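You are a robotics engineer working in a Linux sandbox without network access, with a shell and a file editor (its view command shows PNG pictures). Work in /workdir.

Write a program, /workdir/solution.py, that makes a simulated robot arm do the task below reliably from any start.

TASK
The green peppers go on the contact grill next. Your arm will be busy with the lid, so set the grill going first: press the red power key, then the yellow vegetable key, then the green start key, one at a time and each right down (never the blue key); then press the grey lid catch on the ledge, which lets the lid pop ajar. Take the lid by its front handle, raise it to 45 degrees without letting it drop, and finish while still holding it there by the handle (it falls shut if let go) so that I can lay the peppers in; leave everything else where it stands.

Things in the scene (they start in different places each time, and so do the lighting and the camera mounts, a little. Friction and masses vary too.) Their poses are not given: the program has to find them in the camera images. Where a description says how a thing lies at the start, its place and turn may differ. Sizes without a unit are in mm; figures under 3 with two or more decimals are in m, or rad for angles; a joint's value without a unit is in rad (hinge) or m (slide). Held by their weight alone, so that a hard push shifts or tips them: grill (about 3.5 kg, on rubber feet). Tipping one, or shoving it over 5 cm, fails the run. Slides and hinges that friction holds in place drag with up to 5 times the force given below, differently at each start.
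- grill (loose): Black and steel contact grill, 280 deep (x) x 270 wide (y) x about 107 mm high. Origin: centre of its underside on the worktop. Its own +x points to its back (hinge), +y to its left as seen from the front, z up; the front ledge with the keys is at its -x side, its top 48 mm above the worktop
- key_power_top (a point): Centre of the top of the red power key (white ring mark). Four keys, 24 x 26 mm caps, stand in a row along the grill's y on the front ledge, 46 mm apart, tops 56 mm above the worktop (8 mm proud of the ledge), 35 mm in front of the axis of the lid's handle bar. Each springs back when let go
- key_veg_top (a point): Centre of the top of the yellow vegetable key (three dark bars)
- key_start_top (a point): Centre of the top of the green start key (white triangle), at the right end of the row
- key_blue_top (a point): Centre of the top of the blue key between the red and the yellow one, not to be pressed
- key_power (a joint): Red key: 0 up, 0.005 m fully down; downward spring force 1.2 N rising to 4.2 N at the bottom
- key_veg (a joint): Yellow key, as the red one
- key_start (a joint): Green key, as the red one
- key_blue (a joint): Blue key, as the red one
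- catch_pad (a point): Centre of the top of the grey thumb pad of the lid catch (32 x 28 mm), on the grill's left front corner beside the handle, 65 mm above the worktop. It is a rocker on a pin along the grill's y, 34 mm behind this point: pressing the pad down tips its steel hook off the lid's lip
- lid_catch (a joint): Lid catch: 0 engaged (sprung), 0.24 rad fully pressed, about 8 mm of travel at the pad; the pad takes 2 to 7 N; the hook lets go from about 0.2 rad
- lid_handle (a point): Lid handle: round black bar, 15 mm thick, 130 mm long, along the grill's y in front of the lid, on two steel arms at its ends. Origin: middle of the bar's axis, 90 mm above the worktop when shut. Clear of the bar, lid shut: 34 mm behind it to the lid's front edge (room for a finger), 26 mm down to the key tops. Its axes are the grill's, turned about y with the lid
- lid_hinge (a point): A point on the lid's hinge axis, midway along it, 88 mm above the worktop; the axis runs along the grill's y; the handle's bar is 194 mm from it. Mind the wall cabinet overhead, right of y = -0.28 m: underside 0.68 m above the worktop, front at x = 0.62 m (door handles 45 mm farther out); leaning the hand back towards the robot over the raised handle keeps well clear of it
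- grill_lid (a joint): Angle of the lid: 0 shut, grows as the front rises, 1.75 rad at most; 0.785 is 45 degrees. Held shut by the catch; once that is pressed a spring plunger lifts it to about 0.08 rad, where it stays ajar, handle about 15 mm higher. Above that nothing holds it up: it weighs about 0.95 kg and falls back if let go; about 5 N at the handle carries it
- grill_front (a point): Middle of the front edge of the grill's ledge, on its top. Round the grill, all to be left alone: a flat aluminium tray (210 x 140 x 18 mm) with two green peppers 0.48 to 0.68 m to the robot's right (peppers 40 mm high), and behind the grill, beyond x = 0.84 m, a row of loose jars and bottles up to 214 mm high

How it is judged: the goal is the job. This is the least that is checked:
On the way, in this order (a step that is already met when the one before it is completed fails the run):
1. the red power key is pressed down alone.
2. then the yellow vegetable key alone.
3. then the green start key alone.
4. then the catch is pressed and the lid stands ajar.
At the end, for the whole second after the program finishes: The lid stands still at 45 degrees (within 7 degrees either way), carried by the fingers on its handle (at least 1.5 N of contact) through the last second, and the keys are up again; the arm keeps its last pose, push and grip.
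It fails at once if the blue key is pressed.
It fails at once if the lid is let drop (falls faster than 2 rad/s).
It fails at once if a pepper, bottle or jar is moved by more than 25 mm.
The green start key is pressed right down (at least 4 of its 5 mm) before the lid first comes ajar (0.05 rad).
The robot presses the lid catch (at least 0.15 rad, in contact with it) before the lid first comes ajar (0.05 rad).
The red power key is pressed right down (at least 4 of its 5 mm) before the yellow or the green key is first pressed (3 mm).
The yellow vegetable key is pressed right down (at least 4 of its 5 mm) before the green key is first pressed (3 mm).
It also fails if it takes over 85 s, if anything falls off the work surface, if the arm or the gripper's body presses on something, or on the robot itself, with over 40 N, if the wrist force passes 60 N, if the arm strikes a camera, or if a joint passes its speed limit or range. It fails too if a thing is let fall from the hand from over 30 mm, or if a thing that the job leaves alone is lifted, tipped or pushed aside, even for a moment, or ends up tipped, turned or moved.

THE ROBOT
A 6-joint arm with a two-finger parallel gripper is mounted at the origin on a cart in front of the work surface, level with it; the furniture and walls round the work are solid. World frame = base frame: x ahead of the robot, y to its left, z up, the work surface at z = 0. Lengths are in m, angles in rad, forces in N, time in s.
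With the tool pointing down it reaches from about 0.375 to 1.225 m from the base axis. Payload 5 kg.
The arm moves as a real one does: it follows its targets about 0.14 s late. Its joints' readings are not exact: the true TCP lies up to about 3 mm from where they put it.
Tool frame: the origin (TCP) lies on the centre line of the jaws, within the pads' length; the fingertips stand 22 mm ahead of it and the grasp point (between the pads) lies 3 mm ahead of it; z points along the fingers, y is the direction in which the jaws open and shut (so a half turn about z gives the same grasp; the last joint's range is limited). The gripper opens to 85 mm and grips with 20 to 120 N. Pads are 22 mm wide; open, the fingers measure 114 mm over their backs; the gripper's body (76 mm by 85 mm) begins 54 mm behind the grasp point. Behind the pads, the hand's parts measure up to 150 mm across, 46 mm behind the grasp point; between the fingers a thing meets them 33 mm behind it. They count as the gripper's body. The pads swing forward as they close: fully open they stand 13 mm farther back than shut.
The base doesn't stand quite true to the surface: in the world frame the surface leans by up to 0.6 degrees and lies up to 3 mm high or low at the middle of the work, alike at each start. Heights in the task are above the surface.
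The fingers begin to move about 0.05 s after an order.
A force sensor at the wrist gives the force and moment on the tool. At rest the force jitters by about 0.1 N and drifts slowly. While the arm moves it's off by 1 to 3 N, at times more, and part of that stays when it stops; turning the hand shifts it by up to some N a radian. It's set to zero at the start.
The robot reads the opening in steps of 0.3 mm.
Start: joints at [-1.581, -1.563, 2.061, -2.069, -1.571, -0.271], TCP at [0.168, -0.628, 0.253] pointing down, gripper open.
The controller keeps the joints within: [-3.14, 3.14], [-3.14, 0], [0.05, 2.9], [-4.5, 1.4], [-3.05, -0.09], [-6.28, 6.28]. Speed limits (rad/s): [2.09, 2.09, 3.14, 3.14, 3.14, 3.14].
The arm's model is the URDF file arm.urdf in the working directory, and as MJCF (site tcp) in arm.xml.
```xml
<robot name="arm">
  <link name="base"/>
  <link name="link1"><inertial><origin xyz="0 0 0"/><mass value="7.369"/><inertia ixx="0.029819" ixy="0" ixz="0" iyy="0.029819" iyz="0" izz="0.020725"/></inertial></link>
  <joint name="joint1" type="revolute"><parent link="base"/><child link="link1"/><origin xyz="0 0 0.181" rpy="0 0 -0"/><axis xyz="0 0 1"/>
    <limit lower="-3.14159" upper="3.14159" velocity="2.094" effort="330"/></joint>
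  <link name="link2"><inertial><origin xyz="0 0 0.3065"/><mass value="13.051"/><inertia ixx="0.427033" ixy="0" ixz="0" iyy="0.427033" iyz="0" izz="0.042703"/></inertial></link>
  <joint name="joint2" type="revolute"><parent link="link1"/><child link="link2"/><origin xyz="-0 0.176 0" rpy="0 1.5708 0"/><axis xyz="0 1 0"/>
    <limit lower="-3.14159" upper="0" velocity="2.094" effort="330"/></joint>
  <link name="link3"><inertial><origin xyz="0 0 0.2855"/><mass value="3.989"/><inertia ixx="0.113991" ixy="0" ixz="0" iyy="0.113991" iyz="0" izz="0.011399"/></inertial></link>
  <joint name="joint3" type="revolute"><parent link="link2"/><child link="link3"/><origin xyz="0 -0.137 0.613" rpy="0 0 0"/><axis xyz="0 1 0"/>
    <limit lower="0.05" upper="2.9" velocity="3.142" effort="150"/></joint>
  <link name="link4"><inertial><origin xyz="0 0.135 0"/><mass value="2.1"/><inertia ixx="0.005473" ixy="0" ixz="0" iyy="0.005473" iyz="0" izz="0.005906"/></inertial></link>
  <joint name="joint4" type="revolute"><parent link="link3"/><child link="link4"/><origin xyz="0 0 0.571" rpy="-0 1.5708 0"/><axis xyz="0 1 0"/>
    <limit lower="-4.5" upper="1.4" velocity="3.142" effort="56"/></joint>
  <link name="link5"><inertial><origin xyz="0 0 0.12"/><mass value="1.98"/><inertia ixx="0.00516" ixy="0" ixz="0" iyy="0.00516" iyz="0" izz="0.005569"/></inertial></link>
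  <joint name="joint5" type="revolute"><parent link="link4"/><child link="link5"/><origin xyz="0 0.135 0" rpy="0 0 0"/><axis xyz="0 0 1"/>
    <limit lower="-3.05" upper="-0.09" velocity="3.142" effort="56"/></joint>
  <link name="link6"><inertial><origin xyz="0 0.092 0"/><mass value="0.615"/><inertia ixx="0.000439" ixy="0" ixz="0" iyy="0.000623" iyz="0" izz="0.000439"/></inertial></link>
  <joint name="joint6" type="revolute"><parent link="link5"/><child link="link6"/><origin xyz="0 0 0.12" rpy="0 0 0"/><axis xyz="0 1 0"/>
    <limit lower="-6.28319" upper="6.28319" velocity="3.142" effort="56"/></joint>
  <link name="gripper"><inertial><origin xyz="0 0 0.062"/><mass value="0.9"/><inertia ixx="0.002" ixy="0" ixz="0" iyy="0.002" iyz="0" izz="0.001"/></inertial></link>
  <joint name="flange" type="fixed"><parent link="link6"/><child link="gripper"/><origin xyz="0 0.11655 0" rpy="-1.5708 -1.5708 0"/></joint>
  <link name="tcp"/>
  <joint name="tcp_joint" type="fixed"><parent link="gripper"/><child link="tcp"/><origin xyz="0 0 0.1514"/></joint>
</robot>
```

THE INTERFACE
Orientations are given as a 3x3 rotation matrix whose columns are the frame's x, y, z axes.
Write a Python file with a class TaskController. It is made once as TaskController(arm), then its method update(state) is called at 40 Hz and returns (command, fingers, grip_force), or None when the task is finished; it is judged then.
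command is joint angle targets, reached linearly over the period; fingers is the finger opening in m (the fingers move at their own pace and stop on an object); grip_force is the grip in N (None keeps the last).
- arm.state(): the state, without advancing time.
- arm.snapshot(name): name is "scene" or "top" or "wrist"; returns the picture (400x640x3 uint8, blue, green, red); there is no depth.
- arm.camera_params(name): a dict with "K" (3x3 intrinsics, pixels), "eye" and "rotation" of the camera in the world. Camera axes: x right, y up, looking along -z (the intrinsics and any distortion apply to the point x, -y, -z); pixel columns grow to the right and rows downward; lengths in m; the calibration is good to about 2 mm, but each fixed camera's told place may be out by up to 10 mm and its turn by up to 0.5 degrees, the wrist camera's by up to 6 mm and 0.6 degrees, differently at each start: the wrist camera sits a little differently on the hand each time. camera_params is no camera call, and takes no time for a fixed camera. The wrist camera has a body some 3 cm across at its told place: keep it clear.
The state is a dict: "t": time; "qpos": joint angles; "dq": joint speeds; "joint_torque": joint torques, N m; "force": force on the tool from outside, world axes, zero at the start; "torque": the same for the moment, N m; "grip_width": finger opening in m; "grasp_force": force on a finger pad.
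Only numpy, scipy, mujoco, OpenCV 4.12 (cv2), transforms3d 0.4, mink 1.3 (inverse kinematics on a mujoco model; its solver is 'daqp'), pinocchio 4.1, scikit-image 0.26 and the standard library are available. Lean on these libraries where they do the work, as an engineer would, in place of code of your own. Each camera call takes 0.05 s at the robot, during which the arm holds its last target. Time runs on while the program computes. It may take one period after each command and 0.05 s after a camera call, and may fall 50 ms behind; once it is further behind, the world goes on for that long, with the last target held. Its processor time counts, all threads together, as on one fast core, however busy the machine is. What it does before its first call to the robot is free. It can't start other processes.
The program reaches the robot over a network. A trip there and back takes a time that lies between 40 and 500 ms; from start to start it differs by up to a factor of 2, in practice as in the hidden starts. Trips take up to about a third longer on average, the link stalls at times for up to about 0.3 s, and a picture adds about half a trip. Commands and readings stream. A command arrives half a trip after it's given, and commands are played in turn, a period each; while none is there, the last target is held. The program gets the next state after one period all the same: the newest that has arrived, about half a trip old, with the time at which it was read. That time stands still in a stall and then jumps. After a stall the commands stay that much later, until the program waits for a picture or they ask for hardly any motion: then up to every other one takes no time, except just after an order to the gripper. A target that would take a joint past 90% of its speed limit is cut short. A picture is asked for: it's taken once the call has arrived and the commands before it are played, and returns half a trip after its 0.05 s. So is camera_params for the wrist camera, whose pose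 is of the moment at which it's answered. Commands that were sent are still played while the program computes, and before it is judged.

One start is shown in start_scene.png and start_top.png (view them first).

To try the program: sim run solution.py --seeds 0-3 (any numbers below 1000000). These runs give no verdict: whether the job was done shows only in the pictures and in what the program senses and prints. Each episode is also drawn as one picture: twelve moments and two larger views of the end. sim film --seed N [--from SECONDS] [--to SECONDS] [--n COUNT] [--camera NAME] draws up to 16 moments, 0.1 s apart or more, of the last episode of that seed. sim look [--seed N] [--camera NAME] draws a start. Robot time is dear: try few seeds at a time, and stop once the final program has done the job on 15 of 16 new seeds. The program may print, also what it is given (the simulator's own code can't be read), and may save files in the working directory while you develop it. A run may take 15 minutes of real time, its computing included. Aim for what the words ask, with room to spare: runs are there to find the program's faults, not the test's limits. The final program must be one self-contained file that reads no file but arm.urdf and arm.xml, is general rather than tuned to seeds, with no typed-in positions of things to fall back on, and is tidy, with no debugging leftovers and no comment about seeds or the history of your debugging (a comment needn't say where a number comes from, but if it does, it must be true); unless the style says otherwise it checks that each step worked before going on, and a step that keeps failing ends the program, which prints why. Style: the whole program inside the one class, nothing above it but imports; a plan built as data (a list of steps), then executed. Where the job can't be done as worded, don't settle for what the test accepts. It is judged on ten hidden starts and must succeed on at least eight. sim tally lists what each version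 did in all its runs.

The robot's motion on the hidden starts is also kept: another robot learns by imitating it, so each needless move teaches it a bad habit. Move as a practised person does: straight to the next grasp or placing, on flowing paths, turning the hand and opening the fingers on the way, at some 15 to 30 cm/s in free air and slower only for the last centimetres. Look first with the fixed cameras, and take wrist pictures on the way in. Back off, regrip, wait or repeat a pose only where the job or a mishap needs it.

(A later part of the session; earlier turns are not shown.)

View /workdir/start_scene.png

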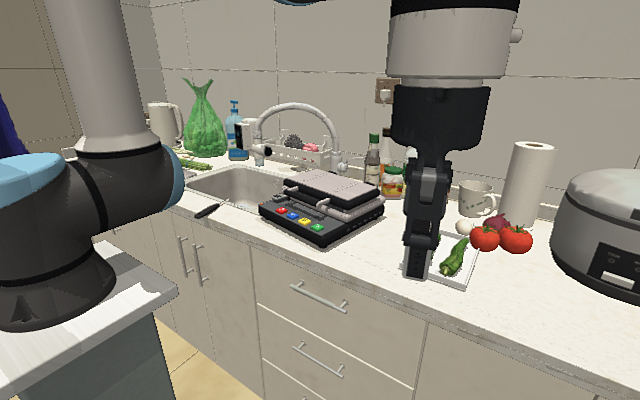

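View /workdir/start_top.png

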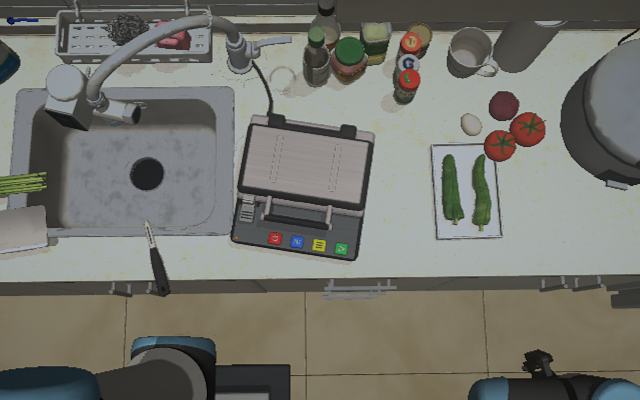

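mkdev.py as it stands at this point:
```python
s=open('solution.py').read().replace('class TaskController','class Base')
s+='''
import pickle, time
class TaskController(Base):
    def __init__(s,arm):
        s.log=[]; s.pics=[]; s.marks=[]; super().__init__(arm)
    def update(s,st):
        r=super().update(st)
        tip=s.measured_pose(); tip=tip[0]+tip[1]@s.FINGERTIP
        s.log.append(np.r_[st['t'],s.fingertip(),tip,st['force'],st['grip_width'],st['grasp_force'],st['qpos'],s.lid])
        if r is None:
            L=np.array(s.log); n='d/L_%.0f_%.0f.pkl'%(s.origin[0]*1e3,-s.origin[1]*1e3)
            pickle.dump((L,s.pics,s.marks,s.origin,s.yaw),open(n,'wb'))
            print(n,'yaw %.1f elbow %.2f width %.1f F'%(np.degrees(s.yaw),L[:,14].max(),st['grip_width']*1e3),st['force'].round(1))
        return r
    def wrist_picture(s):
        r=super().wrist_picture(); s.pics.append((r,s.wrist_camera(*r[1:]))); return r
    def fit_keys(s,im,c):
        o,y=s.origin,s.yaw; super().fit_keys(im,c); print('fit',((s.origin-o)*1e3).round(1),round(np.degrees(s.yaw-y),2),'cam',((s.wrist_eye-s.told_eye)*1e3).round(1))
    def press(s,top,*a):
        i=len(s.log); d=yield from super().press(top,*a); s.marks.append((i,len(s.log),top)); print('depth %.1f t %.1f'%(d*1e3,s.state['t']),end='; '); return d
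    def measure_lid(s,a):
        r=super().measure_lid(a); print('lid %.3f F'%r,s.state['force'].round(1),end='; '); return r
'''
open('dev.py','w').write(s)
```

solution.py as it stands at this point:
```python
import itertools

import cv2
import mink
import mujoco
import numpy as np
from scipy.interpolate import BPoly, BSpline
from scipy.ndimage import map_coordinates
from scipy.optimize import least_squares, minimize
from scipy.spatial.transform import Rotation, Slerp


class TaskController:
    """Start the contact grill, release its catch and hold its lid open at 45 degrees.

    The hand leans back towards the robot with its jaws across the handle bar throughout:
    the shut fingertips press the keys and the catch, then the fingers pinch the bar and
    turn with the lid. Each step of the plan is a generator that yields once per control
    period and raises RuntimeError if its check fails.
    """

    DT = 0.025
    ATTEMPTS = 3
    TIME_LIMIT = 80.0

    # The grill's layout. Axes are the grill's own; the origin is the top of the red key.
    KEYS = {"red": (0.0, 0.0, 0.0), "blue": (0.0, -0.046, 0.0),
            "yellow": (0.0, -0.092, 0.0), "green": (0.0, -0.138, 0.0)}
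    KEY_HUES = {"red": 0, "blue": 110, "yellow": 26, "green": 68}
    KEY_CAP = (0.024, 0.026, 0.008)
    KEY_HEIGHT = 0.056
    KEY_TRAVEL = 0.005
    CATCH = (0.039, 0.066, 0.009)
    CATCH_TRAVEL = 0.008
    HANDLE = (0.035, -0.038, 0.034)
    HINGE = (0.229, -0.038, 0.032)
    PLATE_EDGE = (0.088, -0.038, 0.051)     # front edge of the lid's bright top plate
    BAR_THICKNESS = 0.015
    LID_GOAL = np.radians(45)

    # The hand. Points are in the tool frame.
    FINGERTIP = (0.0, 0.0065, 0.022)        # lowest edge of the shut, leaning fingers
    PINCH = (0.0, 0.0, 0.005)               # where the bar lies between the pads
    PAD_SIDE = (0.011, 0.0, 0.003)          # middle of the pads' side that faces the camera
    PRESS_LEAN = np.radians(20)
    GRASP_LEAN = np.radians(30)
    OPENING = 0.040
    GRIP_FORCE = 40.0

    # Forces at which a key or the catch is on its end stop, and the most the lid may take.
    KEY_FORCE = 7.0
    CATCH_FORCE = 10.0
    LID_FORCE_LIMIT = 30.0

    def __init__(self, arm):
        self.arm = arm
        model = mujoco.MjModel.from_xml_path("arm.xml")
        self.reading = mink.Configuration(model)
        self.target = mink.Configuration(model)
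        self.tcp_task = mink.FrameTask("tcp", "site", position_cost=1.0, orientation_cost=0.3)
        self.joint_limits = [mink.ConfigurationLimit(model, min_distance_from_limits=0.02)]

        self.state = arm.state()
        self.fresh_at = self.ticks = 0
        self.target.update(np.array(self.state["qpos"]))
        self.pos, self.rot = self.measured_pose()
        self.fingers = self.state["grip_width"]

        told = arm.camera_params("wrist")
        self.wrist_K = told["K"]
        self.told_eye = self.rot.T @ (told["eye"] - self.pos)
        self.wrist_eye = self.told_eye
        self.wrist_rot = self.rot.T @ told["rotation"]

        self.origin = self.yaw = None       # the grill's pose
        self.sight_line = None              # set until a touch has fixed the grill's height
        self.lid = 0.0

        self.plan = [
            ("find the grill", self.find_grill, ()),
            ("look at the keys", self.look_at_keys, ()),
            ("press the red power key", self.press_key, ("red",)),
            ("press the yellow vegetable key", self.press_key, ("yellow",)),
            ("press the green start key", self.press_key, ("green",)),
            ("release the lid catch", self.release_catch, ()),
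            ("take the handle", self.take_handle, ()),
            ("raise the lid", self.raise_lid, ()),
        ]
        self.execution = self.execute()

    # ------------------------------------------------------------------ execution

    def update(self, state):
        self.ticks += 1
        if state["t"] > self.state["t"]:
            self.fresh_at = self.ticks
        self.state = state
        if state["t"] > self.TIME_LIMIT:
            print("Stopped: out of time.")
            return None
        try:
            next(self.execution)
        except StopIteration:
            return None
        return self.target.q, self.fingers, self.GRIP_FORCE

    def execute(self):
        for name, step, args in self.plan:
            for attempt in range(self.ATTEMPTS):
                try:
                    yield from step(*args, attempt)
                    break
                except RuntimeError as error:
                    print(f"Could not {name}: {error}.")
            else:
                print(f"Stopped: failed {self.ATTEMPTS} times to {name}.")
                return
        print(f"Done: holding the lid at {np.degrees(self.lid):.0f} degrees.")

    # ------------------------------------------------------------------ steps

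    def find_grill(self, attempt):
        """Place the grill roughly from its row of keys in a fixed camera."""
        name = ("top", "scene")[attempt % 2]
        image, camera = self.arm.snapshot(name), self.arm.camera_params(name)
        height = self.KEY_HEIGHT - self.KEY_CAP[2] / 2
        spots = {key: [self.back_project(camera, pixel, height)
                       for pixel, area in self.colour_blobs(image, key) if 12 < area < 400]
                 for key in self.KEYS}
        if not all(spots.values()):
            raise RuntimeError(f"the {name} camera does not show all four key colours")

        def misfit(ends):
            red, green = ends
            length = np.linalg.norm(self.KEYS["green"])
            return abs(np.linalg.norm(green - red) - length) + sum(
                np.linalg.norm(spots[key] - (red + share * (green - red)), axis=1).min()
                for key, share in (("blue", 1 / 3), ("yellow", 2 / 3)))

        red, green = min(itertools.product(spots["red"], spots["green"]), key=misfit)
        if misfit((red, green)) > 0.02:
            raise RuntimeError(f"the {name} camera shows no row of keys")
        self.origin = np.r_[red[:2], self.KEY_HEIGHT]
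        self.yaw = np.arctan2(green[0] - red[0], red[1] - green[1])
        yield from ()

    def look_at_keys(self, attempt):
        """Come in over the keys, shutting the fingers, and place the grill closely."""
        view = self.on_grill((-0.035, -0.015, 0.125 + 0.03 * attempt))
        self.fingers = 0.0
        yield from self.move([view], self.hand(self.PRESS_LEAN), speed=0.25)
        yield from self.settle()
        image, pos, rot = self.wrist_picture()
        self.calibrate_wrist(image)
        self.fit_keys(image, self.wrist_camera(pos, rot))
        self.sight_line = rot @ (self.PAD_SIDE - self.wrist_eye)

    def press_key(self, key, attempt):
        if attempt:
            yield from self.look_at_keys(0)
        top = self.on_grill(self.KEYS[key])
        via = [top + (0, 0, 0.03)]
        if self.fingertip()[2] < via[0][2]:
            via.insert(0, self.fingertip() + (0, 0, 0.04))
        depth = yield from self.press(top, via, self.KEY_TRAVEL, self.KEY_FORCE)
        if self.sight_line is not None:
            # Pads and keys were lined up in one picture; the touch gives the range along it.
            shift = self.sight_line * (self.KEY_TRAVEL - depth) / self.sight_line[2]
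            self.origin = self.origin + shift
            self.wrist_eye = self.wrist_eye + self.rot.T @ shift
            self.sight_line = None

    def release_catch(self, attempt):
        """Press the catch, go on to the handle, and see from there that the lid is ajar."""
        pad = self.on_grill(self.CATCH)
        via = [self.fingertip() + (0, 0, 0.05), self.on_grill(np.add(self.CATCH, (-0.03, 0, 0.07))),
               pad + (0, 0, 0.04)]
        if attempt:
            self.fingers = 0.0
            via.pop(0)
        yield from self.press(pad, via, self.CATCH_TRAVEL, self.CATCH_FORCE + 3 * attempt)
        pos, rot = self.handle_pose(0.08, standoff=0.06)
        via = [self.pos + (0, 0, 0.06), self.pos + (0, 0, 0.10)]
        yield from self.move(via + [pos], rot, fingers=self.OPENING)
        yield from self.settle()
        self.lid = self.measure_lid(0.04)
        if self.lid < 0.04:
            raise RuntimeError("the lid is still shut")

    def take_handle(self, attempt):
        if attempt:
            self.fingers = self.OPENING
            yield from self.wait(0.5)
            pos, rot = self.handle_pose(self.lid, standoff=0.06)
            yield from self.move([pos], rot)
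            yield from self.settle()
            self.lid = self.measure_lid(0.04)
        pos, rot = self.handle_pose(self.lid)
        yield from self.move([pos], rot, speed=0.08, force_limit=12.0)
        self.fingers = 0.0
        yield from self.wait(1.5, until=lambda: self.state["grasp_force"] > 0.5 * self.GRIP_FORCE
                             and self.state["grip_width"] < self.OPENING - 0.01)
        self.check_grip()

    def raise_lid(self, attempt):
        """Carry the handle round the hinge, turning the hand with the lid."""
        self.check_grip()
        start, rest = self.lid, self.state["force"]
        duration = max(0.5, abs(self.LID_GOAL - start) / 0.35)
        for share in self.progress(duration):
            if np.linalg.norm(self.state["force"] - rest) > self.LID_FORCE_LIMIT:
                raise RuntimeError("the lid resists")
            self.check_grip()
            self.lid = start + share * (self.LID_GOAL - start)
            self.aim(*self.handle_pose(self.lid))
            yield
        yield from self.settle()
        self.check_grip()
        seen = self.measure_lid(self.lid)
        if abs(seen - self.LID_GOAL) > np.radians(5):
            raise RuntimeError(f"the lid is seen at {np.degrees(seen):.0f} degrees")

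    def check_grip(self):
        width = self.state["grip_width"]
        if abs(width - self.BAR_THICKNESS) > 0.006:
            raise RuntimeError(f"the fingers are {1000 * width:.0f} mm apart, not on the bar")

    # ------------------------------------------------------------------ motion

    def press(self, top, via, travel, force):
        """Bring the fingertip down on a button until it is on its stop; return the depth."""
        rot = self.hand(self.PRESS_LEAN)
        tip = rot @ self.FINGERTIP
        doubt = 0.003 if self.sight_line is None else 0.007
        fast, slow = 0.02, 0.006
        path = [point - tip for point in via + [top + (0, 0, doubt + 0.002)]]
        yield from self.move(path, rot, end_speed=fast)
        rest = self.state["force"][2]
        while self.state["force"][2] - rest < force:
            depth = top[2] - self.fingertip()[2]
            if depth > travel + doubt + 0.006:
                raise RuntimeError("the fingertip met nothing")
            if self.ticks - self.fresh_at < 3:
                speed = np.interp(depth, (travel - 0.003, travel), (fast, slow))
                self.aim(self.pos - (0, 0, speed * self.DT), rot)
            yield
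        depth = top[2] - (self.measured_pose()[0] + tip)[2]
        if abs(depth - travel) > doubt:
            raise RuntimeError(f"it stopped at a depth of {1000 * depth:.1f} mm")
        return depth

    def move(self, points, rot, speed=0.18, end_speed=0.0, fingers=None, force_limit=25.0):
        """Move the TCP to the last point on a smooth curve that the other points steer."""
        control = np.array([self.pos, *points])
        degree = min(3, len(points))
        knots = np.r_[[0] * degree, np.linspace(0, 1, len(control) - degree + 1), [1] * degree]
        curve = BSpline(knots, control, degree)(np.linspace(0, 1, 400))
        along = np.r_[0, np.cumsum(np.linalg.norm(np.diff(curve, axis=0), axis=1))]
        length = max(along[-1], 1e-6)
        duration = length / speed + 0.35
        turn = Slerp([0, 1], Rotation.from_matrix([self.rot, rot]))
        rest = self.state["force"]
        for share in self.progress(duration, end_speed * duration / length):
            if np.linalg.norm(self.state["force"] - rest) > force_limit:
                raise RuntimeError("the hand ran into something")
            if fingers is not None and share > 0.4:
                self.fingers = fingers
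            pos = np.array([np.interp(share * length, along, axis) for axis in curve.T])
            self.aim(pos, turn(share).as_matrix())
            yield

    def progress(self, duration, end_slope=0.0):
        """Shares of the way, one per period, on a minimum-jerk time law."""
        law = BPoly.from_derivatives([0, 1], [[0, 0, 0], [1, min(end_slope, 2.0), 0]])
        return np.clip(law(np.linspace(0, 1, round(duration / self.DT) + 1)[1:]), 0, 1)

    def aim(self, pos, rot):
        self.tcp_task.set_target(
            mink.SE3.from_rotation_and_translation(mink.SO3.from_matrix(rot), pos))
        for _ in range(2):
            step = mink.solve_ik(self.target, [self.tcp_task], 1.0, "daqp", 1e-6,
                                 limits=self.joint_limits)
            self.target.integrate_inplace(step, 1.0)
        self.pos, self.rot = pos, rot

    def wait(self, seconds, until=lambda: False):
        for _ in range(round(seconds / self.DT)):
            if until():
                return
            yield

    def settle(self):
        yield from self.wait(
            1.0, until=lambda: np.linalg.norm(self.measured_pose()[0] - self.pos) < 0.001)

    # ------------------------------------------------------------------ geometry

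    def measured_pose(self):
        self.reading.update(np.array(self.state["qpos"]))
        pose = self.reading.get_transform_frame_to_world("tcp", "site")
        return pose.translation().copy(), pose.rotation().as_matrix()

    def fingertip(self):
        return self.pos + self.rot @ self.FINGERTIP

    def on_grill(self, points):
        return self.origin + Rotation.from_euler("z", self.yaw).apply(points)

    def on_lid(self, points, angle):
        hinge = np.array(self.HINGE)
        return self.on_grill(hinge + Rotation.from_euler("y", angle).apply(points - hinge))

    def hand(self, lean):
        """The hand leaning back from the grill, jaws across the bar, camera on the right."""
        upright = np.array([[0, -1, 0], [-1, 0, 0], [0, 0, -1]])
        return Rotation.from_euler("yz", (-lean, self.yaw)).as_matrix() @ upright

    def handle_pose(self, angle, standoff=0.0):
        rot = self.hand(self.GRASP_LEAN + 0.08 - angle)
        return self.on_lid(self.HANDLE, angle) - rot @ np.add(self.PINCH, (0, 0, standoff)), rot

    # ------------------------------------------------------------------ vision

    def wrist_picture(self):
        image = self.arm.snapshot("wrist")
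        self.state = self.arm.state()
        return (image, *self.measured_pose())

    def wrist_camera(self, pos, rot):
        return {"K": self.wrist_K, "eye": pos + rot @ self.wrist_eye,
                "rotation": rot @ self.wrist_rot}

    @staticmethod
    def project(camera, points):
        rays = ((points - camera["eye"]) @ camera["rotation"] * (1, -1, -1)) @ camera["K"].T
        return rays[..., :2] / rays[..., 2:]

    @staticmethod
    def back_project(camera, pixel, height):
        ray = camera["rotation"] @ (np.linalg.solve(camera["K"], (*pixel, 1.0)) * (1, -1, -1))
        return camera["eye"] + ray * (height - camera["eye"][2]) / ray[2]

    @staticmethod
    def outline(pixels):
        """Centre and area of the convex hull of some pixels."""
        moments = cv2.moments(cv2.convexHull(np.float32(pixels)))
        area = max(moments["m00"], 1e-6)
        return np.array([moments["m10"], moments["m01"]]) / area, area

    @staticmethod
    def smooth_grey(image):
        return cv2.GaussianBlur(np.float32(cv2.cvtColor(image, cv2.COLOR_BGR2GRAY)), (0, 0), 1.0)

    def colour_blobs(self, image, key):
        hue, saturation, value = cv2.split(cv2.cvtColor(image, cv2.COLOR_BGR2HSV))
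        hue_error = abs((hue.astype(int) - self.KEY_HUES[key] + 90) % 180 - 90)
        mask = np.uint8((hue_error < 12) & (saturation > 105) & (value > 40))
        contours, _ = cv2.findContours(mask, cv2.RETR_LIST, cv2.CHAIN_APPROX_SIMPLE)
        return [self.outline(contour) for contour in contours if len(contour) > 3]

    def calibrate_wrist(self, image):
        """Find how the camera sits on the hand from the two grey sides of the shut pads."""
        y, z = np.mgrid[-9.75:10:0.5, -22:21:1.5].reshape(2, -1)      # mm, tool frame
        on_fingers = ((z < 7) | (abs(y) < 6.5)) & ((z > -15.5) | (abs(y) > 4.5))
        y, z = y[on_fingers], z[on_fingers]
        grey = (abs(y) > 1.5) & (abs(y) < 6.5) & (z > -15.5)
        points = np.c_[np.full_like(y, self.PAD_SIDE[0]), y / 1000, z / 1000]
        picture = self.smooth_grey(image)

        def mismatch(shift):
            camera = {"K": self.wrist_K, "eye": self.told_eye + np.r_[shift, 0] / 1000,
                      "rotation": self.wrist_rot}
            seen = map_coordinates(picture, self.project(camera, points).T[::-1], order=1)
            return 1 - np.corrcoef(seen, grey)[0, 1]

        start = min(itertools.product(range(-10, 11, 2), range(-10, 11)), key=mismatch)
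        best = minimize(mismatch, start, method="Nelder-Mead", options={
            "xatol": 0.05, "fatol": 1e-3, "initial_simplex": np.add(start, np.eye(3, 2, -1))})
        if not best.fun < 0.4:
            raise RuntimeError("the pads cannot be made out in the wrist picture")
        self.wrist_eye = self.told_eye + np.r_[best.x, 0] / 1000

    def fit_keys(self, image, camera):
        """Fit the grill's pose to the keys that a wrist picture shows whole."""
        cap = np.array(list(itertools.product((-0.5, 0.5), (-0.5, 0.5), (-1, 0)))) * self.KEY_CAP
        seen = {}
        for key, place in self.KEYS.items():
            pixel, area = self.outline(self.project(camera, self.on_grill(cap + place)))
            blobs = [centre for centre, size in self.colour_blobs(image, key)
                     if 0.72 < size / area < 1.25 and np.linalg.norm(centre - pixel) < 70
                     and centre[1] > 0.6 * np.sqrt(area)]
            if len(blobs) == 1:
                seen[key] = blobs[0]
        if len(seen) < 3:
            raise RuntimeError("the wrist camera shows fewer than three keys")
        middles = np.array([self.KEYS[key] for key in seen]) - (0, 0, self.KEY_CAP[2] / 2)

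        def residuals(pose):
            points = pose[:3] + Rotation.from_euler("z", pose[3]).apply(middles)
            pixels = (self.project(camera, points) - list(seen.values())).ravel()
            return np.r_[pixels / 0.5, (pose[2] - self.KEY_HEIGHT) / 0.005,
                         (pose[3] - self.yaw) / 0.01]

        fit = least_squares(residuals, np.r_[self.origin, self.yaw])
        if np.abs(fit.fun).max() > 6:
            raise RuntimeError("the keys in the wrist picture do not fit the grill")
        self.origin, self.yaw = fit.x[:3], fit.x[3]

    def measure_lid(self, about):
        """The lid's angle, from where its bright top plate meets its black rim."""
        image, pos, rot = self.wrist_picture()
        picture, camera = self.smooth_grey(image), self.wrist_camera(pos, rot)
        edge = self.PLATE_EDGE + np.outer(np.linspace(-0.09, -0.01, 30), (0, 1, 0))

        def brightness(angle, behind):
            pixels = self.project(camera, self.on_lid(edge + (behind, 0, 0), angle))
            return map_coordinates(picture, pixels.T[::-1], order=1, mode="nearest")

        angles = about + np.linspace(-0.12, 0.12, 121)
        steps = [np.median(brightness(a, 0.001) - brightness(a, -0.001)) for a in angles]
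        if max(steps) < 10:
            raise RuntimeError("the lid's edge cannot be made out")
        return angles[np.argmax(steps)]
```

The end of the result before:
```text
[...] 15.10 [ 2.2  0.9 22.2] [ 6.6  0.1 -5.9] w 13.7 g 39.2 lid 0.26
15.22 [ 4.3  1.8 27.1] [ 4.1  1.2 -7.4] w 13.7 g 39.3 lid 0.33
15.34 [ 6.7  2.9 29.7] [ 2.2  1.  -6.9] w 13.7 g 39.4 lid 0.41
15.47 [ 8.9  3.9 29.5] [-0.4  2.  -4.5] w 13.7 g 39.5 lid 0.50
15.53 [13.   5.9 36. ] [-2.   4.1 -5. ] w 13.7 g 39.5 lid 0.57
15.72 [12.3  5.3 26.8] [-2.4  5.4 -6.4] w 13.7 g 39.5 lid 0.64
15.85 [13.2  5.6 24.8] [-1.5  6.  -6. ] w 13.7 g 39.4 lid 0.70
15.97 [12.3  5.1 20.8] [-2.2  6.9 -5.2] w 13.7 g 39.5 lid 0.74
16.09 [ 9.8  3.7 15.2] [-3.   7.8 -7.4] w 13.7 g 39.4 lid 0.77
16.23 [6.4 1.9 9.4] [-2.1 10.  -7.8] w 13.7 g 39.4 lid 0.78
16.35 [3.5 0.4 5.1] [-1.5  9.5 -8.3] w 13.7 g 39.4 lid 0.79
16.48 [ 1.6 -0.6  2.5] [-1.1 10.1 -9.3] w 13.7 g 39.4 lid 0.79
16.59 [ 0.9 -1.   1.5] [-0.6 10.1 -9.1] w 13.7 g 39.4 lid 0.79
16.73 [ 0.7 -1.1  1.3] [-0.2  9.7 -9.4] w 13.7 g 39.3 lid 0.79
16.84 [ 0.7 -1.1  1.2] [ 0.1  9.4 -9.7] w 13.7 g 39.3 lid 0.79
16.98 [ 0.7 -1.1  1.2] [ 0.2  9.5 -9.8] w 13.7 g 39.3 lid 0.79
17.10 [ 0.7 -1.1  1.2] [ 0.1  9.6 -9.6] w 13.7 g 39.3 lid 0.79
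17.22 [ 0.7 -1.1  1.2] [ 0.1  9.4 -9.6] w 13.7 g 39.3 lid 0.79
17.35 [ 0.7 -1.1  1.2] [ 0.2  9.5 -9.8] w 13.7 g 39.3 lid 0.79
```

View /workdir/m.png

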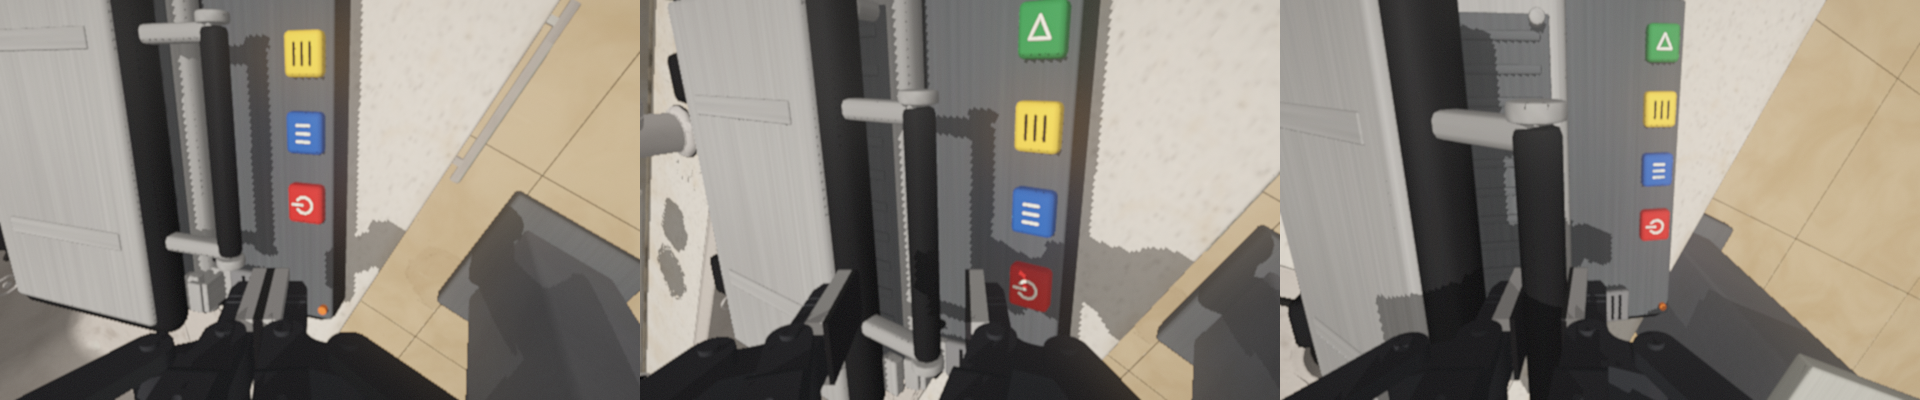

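```bash
cd /workdir; cat > edge.py <<'E'
import pickle,glob,numpy as np,mujoco
from solution import *
from solution import TaskController as T
np.set_printoptions(precision=3,suppress=True,linewidth=150)
class A:
    def state(s): return dict(t=0,qpos=np.array([-1.581,-1.563,2.061,-2.069,-1.571,-.271]),grip_width=.08)
    def camera_params(s,n): return o['a'][1] if n=='wrist' else o[n][1]
    def snapshot(s,n): return o[n][0]
for f in sorted(glob.glob('d/[qr]*.pkl')):
    o=pickle.load(open(f,'rb')); c=T(A()); im,cam,(p,R)=o['a']
    c.told_eye=R.T@(cam['eye']-p); c.wrist_rot=R.T@cam['rotation']
    list(c.find_grill(0)); c.calibrate_wrist(im); c.fit_keys(im,c.wrist_camera(p,R))
    print(f,c.origin)
    for e in [(0.088,0.051),(0.088,0.049),(0.086,0.049),(0.086,0.051),(.086,.048)]:
        c.PLATE_EDGE=(e[0],-.038,e[1]); r=[]
        for k in ('abd' if 'e' not in o else 'ac'):
            c.wrist_picture=lambda:(o[k][0],*o[k][2])
            try: r.append(c.measure_lid(0))
            except RuntimeError: r.append(9)
        print('  ',e,np.array(r))
L,pics,marks,org,yaw=pickle.load(open('d/L_451_250.pkl','rb')); c.origin,c.yaw=org,yaw
for e in [(0.088,0.051),(0.088,0.049),(0.086,0.049),(0.086,0.051),(.086,.048)]:
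    c.PLATE_EDGE=(e[0],-.038,e[1]); r=[]
    for (pic,cam),a in zip(pics,(0,.04,.78)):
        c.wrist_picture=lambda:pic; c.wrist_camera=lambda *a:cam; r.append(c.measure_lid(a))
    print(e,np.array(r))
G=Rotation.from_euler('z',yaw); P=G.inv().apply(L[:,4:7]-org)*1e3
for r in P[marks[0][1]:marks[3][1]+50:3]: print(r.round(0),end='')
E
python3 edge.py
```

```text
d/q2118645.pkl [ 0.439 -0.219  0.054]
   (0.088, 0.051) [-0.018 -0.018 -0.016]
   (0.088, 0.049) [-0.006 -0.006 -0.004]
   (0.086, 0.049) [0.008 0.004 0.006]
   (0.086, 0.051) [-0.006 -0.008 -0.008]
   (0.086, 0.048) [0.014 0.012 0.012]
d/q2118648.pkl [ 0.431 -0.25   0.057]
   (0.088, 0.051) [-0.014 -0.018 -0.022]
   (0.088, 0.049) [-0.002 -0.004 -0.01 ]
   (0.086, 0.049) [ 0.01   0.006 -0.002]
   (0.086, 0.051) [-0.002 -0.008 -0.014]
   (0.086, 0.048) [0.016 0.012 0.004]
Traceback (most recent call last):
  File "/workdir/edge.py", line 12, in <module>
    list(c.find_grill(0)); c.calibrate_wrist(im); c.fit_keys(im,c.wrist_camera(p,R))
                                                  ~~~~~~~~~~^^^^^^^^^^^^^^^^^^^^^^^^
  File "/workdir/solution.py", line 395, in fit_keys
    raise RuntimeError("the wrist camera shows fewer than three keys")
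RuntimeError: the wrist camera shows fewer than three keys
```

```bash
cd /workdir; python3 - <<'E'
s=open('solution.py').read()
def rep(a,b):
    global s
    assert s.count(a)==1,a
    s=s.replace(a,b)
rep("import itertools\n","import collections\nimport itertools\n")
rep("(0.088, -0.038, 0.051)","(0.087, -0.038, 0.049)")
rep("""    CATCH_TRAVEL = 0.008
""","""    CATCH_STROKE = (-0.002, 0.0, -0.008)    # the pad swings forward as it goes down
""")
rep("    KEY_TRAVEL = 0.005\n","    KEY_STROKE = (0.0, 0.0, -0.005)\n")
rep("    LID_GOAL =","    LID_AJAR = 0.08\n    LID_GOAL =")
rep("""        self.fresh_at = self.ticks = 0
""","""        self.recent_forces = collections.deque(maxlen=20)
""")
rep("""        self.ticks += 1
        if state["t"] > self.state["t"]:
            self.fresh_at = self.ticks
        self.state = state
""","""        self.state = state
        self.recent_forces.append(state["force"])
""")
rep("""        self.origin = self.yaw = None       # the grill's pose
""","""        self.origin = self.yaw = None       # the grill's pose
        self.roll = 0.0                     # its sideways lean, felt along the row of keys
""")
rep("speed=0.25","speed=0.23")
a=s.index("        depth = yield from self.press(top, via, self.KEY_TRAVEL"); b=s.index("    def release_catch")
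s=s[:a]+'''        higher = yield from self.press(top, via, self.KEY_STROKE, self.KEY_FORCE)
        if self.sight_line is None:
            self.roll += higher / self.KEYS[key][1]
        else:
            # Pads and keys were lined up in one picture; the touch gives the range along it.
            shift = self.sight_line * higher / self.sight_line[2]
            self.origin = self.origin + shift
            self.wrist_eye = self.wrist_eye + self.rot.T @ shift
            self.sight_line = None

'''+s[b:]
rep("self.CATCH_TRAVEL, self.CATCH_FORCE","self.CATCH_STROKE, self.CATCH_FORCE")
rep("self.handle_pose(0.08, standoff","self.handle_pose(self.LID_AJAR, standoff")
rep("""        self.lid = self.measure_lid(0.04)
        if self.lid < 0.04:""","""        self.lid = self.measure_lid(self.LID_AJAR / 2)
        if self.lid < self.LID_AJAR / 2:""")
rep("self.lid = self.measure_lid(0.04)","self.lid = self.measure_lid(self.LID_AJAR)")
rep("self.GRASP_LEAN + 0.08","self.GRASP_LEAN + self.LID_AJAR")
rep("/ 0.35)","/ 0.42)")
a=s.index("    def press(self"); b=s.index("    def move(self")
s=s[:a]+'''    def press(self, top, via, stroke, force):
        """Push a button to its stop; return how much higher it lay than expected.

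        The readings come late, so the target never runs further ahead than is known to be
        harmless: most of a stroke beyond the last free position, or a hair beyond the hand.
        """
        rot = self.hand(self.PRESS_LEAN)
        tip = rot @ self.FINGERTIP
        travel = -stroke[2]
        doubt = 0.004 if self.sight_line is None else 0.008
        speed, creep, hair = 0.025, 0.0015, 0.0007
        depth = free = -doubt - 0.001
        path = [point - tip for point in via + [top - (0, 0, depth)]]
        yield from self.move(path, rot, end_speed=speed)
        rest = np.median(self.recent_forces, axis=0)[2]
        while True:
            load = self.state["force"][2] - rest
            reached = top[2] - (self.measured_pose()[0] + tip)[2]
            if load > force:
                break
            if reached > travel + doubt:
                raise RuntimeError("the fingertip met no stop")
            if load < 1.0:
                free = reached
            allowed = max(free + travel - 0.0012, reached + hair)
            depth += np.clip(allowed - depth, creep * self.DT, speed * self.DT)
            swing = self.grill_rotation().apply((stroke[0], 0, 0)) * max(depth, 0) / travel
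            self.aim(top + swing - (0, 0, depth) - tip, rot)
            yield
        if reached < travel - doubt or reached - free < 0.4 * travel:
            raise RuntimeError("the fingertip met something that does not give way")
        return travel - reached

'''+s[b:]
a=s.index("    def settle"); b=s.index("    # ------------------------------------------------------------------ geometry")
s=s[:a]+'''    def settle(self):
        yield from self.wait(1.0, until=lambda: np.abs(self.state["dq"]).max() < 0.015
                             and np.linalg.norm(self.measured_pose()[0] - self.pos) < 0.003)

'''+s[b:]
rep('''    def on_grill(self, points):
        return self.origin + Rotation.from_euler("z", self.yaw).apply(points)
''','''    def grill_rotation(self):
        return Rotation.from_euler("xz", (self.roll, self.yaw))

    def on_grill(self, points):
        return self.origin + self.grill_rotation().apply(points)
''')
rep('''Rotation.from_euler("yz", (-lean, self.yaw)).as_matrix() @ upright''','''(self.grill_rotation() * Rotation.from_euler("y", -lean)).as_matrix() @ upright''')
rep('''Rotation.from_euler("z", pose[3]).apply''','''Rotation.from_euler("xz", (self.roll, pose[3])).apply''')
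open('solution.py','w').write(s)
d=open('mkdev.py').read()
d=d.replace("print('depth %.1f t %.1f'%(d*1e3,s.state['t']),end='; ')","print('hi %.1f t %.1f'%(d*1e3,s.state['t']),end='; ')")
d=d.replace("st['force'].round(1))\n        return r","st['force'].round(1),'roll %.2f'%np.degrees(s.roll),'pk',[round(L[j:j+16,9].max()) for i,j,_ in s.marks],'liftpk',round(np.linalg.norm(L[s.marks[-1][1]+30:,7:10],axis=1).max()))\n        return r")
open('mkdev.py','w').write(d)
E
python3 mkdev.py; sim run dev.py --seeds 1-4
```

```text
seed 1: ran (21.25 s)
  peaks (forces smoothed over 0.04 s; joint_speed as a share of its limit): {'wrist_N': 15.58, 'joint_speed': 0.25}
  printed:
    fit [  9.3 -12.4  -0.4] 0.01 cam [3.9 5.  0. ]
    hi -1.8 t 5.9; hi 0.9 t 8.6; hi -0.1 t 10.7; hi -1.0 t 14.6; lid 0.070 F [-0.2  0.2  0.1]; lid 0.777 F [  8.7   0.1 -12.9]; Done: holding the lid at 45 degrees.
    d/L_451_250.pkl yaw 27.0 elbow 2.63 width 13.7 F [  7.8   0.5 -12.2] roll -0.55 pk [12, 12, 12, 14] liftpk 15
seed 2: stopped at 13.03 s: the force at the wrist passed 60 N (13.03 s)
  peaks (forces smoothed over 0.04 s; joint_speed as a share of its limit): {'wrist_N': 60.41, 'joint_speed': 0.28}
  printed:
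    fit [-7.7 -1.5 -2.8] -0.38 cam [ 5.2 -0.2  0. ]
    hi 0.1 t 5.6; hi 0.9 t 7.8; hi -0.1 t 9.7; Could not release the lid catch: the fingertip met something that does not give way.
    Could not release the lid catch: the hand ran into something.
seed 3: stopped at 14.00 s: the force at the wrist passed 60 N (14.0 s)
  peaks (forces smoothed over 0.04 s; joint_speed as a share of its limit): {'wrist_N': 62.72, 'joint_speed': 0.23}
  printed:
    fit [1.5 6.6 0.5] -0.3 cam [2.3 0.8 0. ]
    hi -2.8 t 5.9; hi 1.0 t 8.9; hi -0.1 t 10.7; Could not release the lid catch: the fingertip met something that does not give way.
    Could not release the lid catch: the hand ran into something.
seed 4: ran (20.19 s)
  peaks (forces smoothed over 0.04 s; joint_speed as a share of its limit): {'wrist_N': 13.45, 'joint_speed': 0.29}
  printed:
    fit [12.6 -0.7 -5. ] 0.43 cam [-2.1  0.2  0. ]
    hi 2.7 t 5.2; hi 1.0 t 7.5; hi -0.0 t 9.7; hi -0.5 t 13.6; lid 0.068 F [ 0.3  0.1 -0.2]; lid 0.773 F [ 0.7 -4.1 -5.9]; Done: holding the lid at 45 degrees.
    d/L_421_259.pkl yaw -0.1 elbow 2.66 width 13.7 F [ 0.1 -3.6 -5.5] roll -0.63 pk [12, 11, 11, 12] liftpk 14
seed 1 drawn, picture: /workdir/pics/film_12_1.png
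seed 2 drawn, picture: /workdir/pics/film_12_2.png
seed 3 drawn, picture: /workdir/pics/film_12_3.png
seed 4 drawn, picture: /workdir/pics/film_12_4.png
4 run
```

```bash
cd /workdir; sim film --seed 2 --from 10.8 --to 13 --n 12 --camera wrist; python3 - <<'E'
import pickle,numpy as np
from scipy.spatial.transform import Rotation as R
np.set_printoptions(precision=1,suppress=True,linewidth=150)
for f in ['d/L_451_250.pkl','d/L_421_259.pkl']:
    L,pics,marks,o,yaw=pickle.load(open(f,'rb')); G=R.from_euler('z',yaw).inv()
    for i,j,top in (marks[1],marks[3]):
        print('press')
        for r in L[j-(90 if j==marks[3][1] else 50):j+10:3]: print('%.2f'%r[0],G.apply(r[1:4]-top)*1e3,G.apply(r[4:7]-top)*1e3,G.apply(r[7:10]))
E
```

```text
picture: /workdir/pics/part_0_2.png
press
7.36 [ 0.  0. -1.] [-0.   0.   2.8] [-0.6  0.3  0.4]
7.42 [ 0.  0. -2.] [-0.   0.   1.8] [-0.2  0.1  0.2]
7.51 [ 0.   0.  -2.4] [ 0.  -0.   0.6] [-0.6  0.5  2. ]
7.58 [ 0.   0.  -2.5] [ 0.  -0.1 -0.6] [-0.6  0.9  2.3]
7.66 [ 0.   0.  -2.6] [ 0.  -0.1 -1.5] [-0.9  0.7  2.9]
7.73 [ 0.   0.  -2.7] [ 0.  -0.1 -2. ] [-0.5  0.9  3.4]
7.80 [ 0.  0. -3.] [ 0.  -0.1 -2.3] [-0.6  1.1  3.8]
7.88 [ 0.   0.  -3.1] [ 0.  -0.1 -2.4] [-0.4  1.2  3.4]
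7.95 [ 0.   0.  -3.3] [ 0.  -0.1 -2.6] [-0.4  1.1  3.7]
8.03 [ 0.   0.  -3.5] [ 0.  -0.1 -2.8] [-0.6  1.2  3.7]
8.11 [ 0.   0.  -3.7] [ 0.  -0.1 -3. ] [-0.6  1.2  3.8]
8.18 [ 0.   0.  -3.9] [ 0.  -0.1 -3.2] [-0.5  1.3  3.9]
8.26 [ 0.  0. -4.] [ 0.  -0.1 -3.3] [-0.8  1.4  4. ]
8.32 [ 0.   0.  -4.2] [ 0.  -0.1 -3.5] [-1.   1.5  4.1]
8.40 [ 0.   0.  -4.4] [ 0.  -0.1 -3.7] [-0.7  1.4  4.3]
8.48 [ 0.   0.  -4.6] [ 0.  -0.1 -3.9] [-0.8  1.6  4.2]
8.56 [ 0.   0.  -4.7] [ 0.  -0.1 -4. ] [-1.6  2.4  6.4]
8.63 [ 0.  -0.  -4.6] [ 0.  -0.2 -4.1] [-2.1  3.6  8.6]
8.71 [-0.  -0.  -2.5] [ 0.  -0.2 -4.2] [-2.7  4.2 10.5]
8.78 [ 0.  -0.6  2.9] [ 0.  -0.2 -4.3] [-3.   5.  11.6]
press
12.36 [-0.2 -0.  11.2] [-5.3 -4.5 33.9] [ 0.6  0.6 -0.1]
12.43 [-0.  -0.   7.9] [-3.  -2.  26.4] [-0.   0.1  0.7]
12.51 [-0.   0.   5.6] [-1.3 -0.7 18.6] [-0.2  0.9  1.5]
12.58 [0.  0.  4.9] [-0.6 -0.2 13.1] [ 0.8  0.5 -0.3]
12.66 [0.  0.  3.6] [-0.2  0.   9.3] [-0.   0.1  0.6]
12.72 [0.  0.  1.8] [-0.1  0.1  7. ] [-0.5 -0.2  0.2]
12.80 [-0.   0.  -0.1] [-0.   0.   5.5] [0.1 0.  0.2]
12.88 [-0.5 -0.  -2. ] [-0.  -0.   3.9] [ 0.3 -0.1  0.3]
12.96 [-1.   0.  -3.9] [-0.  -0.   2.1] [0.6 0.3 0.7]
13.03 [-1.4 -0.  -5.7] [-0.1 -0.   0.5] [-0.2  0.3  0.6]
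13.10 [-1.8 -0.  -7.1] [-0.4 -0.1 -1.2] [-1.   2.1  5.6]
13.18 [-1.8 -0.  -7.2] [-0.8 -0.2 -3.2] [-2.   2.5  6.6]
13.25 [-1.8 -0.  -7.3] [-1.2 -0.2 -4.8] [-0.7  2.4  6.7]
13.33 [-1.9 -0.  -7.4] [-1.5 -0.2 -6.2] [0.  1.9 6.3]
13.40 [-1.9 -0.  -7.5] [-1.6 -0.2 -6.7] [0.3 0.8 3.1]
13.47 [-1.9 -0.  -7.7] [-1.7 -0.2 -7. ] [0.7 1.3 5.2]
13.56 [-2.  -0.  -7.9] [-1.7 -0.2 -7.2] [1.  1.5 5.3]
13.62 [-2.  0. -8.] [-1.7 -0.2 -7.3] [1.3 1.5 5.2]
13.71 [-2.   0.  -8.2] [-1.8 -0.2 -7.5] [1.3 1.6 5. ]
13.78 [-2.1 -0.  -8.3] [-1.8 -0.2 -7.6] [1.5 1.6 5.1]
13.85 [-2.1  0.  -8.4] [-1.8 -0.2 -7.7] [1.9 1.7 4.9]
13.93 [-2.1 -0.  -8.6] [-1.9 -0.2 -7.9] [2.  1.8 5.1]
14.00 [-2.2 -0.  -8.7] [-1.9 -0.2 -8. ] [2.2 1.7 5.2]
14.08 [-2.2 -0.  -8.9] [-1.9 -0.2 -8.2] [2.5 1.8 5.4]
14.15 [-2.2 -0.  -9. ] [-1.9 -0.2 -8.3] [2.8 1.7 5.4]
14.23 [-2.3  0.  -9.1] [-2.  -0.2 -8.4] [2.9 1.8 5.6]
14.30 [-2.3 -0.  -9.3] [-2.  -0.2 -8.6] [3.1 1.8 5.5]
14.38 [-2.4 -0.  -9.4] [-2.  -0.2 -8.7] [3.  1.8 5.6]
14.45 [-2.4  0.  -9.5] [-2.  -0.2 -8.8] [2.9 2.7 7.1]
14.53 [-2.4  0.  -9.6] [-2.  -0.3 -8.9] [2.9 3.3 8.9]
14.60 [-2.4  0.  -9.7] [-2.  -0.3 -9. ] [ 3.   3.9 10.4]
14.68 [-2.4  0.  -9. ] [-2.  -0.3 -9.1] [ 2.6  4.7 12.3]
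14.76 [-2.3 -0.  -6.3] [-2.  -0.3 -9.2] [ 2.6  5.5 13.7]
14.83 [-2.2 -0.  -0.7] [-2.  -0.3 -9.1] [ 3.1  4.9 12.1]
press
6.30 [0.  0.  3.6] [-0.   0.9  7. ] [-0.3 -0.3 -0.3]
6.38 [0.  0.  1.8] [-0.   0.4  5.6] [-0.  -0.1 -0.2]
6.45 [0.  0.  0.8] [-0.   0.1  4.6] [ 0.1  0.  -0.2]
6.53 [ 0.   0.  -0.6] [0.  0.  3.2] [ 0.4  0.2 -0.1]
6.60 [ 0.   0.  -1.9] [-0.   0.   1.9] [0.1 0.4 0.1]
6.67 [ 0.   0.  -2.6] [ 0.  -0.   0.7] [-0.1  0.3  1.4]
6.75 [ 0.   0.  -2.7] [ 0.  -0.  -0.6] [-0.6  0.9  2.2]
6.83 [ 0.   0.  -2.8] [ 0.  -0.1 -1.7] [-0.6  1.1  2.7]
6.90 [ 0.  0. -3.] [ 0.  -0.1 -2.3] [-0.3  1.1  3. ]
6.97 [ 0.   0.  -3.2] [ 0.  -0.1 -2.5] [-0.6  1.   3.2]
7.05 [ 0.   0.  -3.4] [ 0.  -0.1 -2.7] [-0.9  1.2  3.5]
7.12 [ 0.   0.  -3.6] [ 0.1 -0.1 -2.9] [-0.8  0.9  3.3]
7.20 [ 0.   0.  -3.8] [ 0.1 -0.1 -3.1] [-0.9  1.1  3.6]
7.28 [ 0.  0. -4.] [ 0.1 -0.1 -3.3] [-1.   1.2  3.9]
7.35 [ 0.   0.  -4.2] [ 0.1 -0.1 -3.5] [-0.9  1.3  3.9]
7.42 [ 0.   0.  -4.4] [ 0.1 -0.1 -3.7] [-1.1  1.4  3.9]
7.50 [ 0.   0.  -4.6] [ 0.1 -0.1 -3.9] [-1.9  2.   5.8]
7.58 [ 0.   0.  -4.5] [ 0.1 -0.2 -4. ] [-2.9  3.   8.3]
7.65 [-0.  -0.  -2.4] [ 0.1 -0.2 -4.2] [-3.9  4.  10.7]
7.72 [ 0.  -0.6  3. ] [ 0.1 -0.2 -4.2] [-4.   4.1 10.7]
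press
11.37 [-0.1 -0.   9.9] [-3.6 -2.8 29.3] [-1.   1.4 -0.5]
11.45 [-0.  0.  7.] [-1.6 -0.9 20.7] [ 1.   1.5 -0.9]
11.53 [0. 0. 5.] [-0.8 -0.3 14.7] [ 0.4  0.3 -1.7]
11.60 [0.  0.  4.3] [-0.3 -0.1 10.4] [-0.1  0.4 -1. ]
11.68 [0.  0.  2.4] [-0.2  0.   7.4] [ 0.8  0.2 -0.7]
11.75 [0.  0.  0.5] [-0.1  0.   5.6] [ 0.4  0.6 -0.2]
11.82 [-0.3  0.  -1.4] [-0.  0.  4.] [0.1 0.3 0.2]
11.90 [-0.8  0.  -3.2] [-0.  -0.   2.2] [-0.3 -0.3  0.4]
11.97 [-1.3  0.  -5.1] [-0.1 -0.1  0.4] [1.  0.3 0.1]
12.05 [-1.6  0.  -6.4] [-0.3 -0.1 -1.4] [-3.   1.3  6.6]
12.12 [-1.6  0.  -6.6] [-0.8 -0.1 -3.2] [-3.6  1.8  6.7]
12.20 [-1.7 -0.  -6.7] [-1.2 -0.2 -4.8] [-2.5  1.7  6.6]
12.28 [-1.7 -0.  -6.8] [-1.4 -0.2 -5.8] [-1.6  1.6  6.1]
12.35 [-1.7 -0.  -6.9] [-1.4 -0.2 -6.2] [-0.7  1.2  4.5]
12.43 [-1.8 -0.  -7.2] [-1.6 -0.1 -6.5] [0.2 0.3 1.2]
12.50 [-1.8  0.  -7.3] [-1.5 -0.2 -6.6] [-0.7  1.2  5.1]
12.57 [-1.9  0.  -7.5] [-1.6 -0.2 -6.8] [-0.3  1.4  5. ]
12.65 [-1.9  0.  -7.6] [-1.6 -0.2 -6.9] [-0.   1.6  5.2]
12.72 [-1.9  0.  -7.8] [-1.6 -0.2 -7.1] [-0.1  1.6  5.2]
12.79 [-2.   0.  -7.9] [-1.6 -0.2 -7.2] [0.3 1.4 5.3]
12.88 [-2.  -0.  -8.1] [-1.7 -0.2 -7.4] [0.4 1.5 5.3]
12.95 [-2.1 -0.  -8.2] [-1.7 -0.2 -7.5] [0.3 1.4 5.3]
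13.03 [-2.1  0.  -8.3] [-1.7 -0.2 -7.6] [0.6 1.5 5.5]
13.10 [-2.1  0.  -8.5] [-1.7 -0.2 -7.8] [0.7 1.7 5.3]
13.18 [-2.2  0.  -8.6] [-1.8 -0.2 -7.9] [1.  1.7 5.3]
13.25 [-2.2 -0.  -8.7] [-1.8 -0.2 -8. ] [1.2 1.9 5.6]
13.32 [-2.2 -0.  -8.9] [-1.8 -0.2 -8.2] [1.2 1.9 5.9]
13.40 [-2.2 -0.  -9. ] [-1.8 -0.2 -8.3] [1.5 1.9 5.8]
13.47 [-2.3  0.  -9.1] [-1.8 -0.2 -8.4] [1.4 2.4 7. ]
13.55 [-2.3  0.  -9.2] [-1.8 -0.2 -8.5] [0.8 2.7 8.4]
13.62 [-2.3  0.  -9.3] [-1.8 -0.3 -8.5] [0.4 3.5 9.9]
13.70 [-2.3  0.  -8.6] [-1.8 -0.3 -8.6] [-0.3  4.  11.5]
13.78 [-2.2 -0.  -5.9] [-1.8 -0.3 -8.7] [-0.5  4.3 12.5]
13.85 [-2.1 -0.  -0.3] [-1.9 -0.2 -8.5] [1.6 3.1 7.8]
```

View /workdir/pics/part_0_2.png

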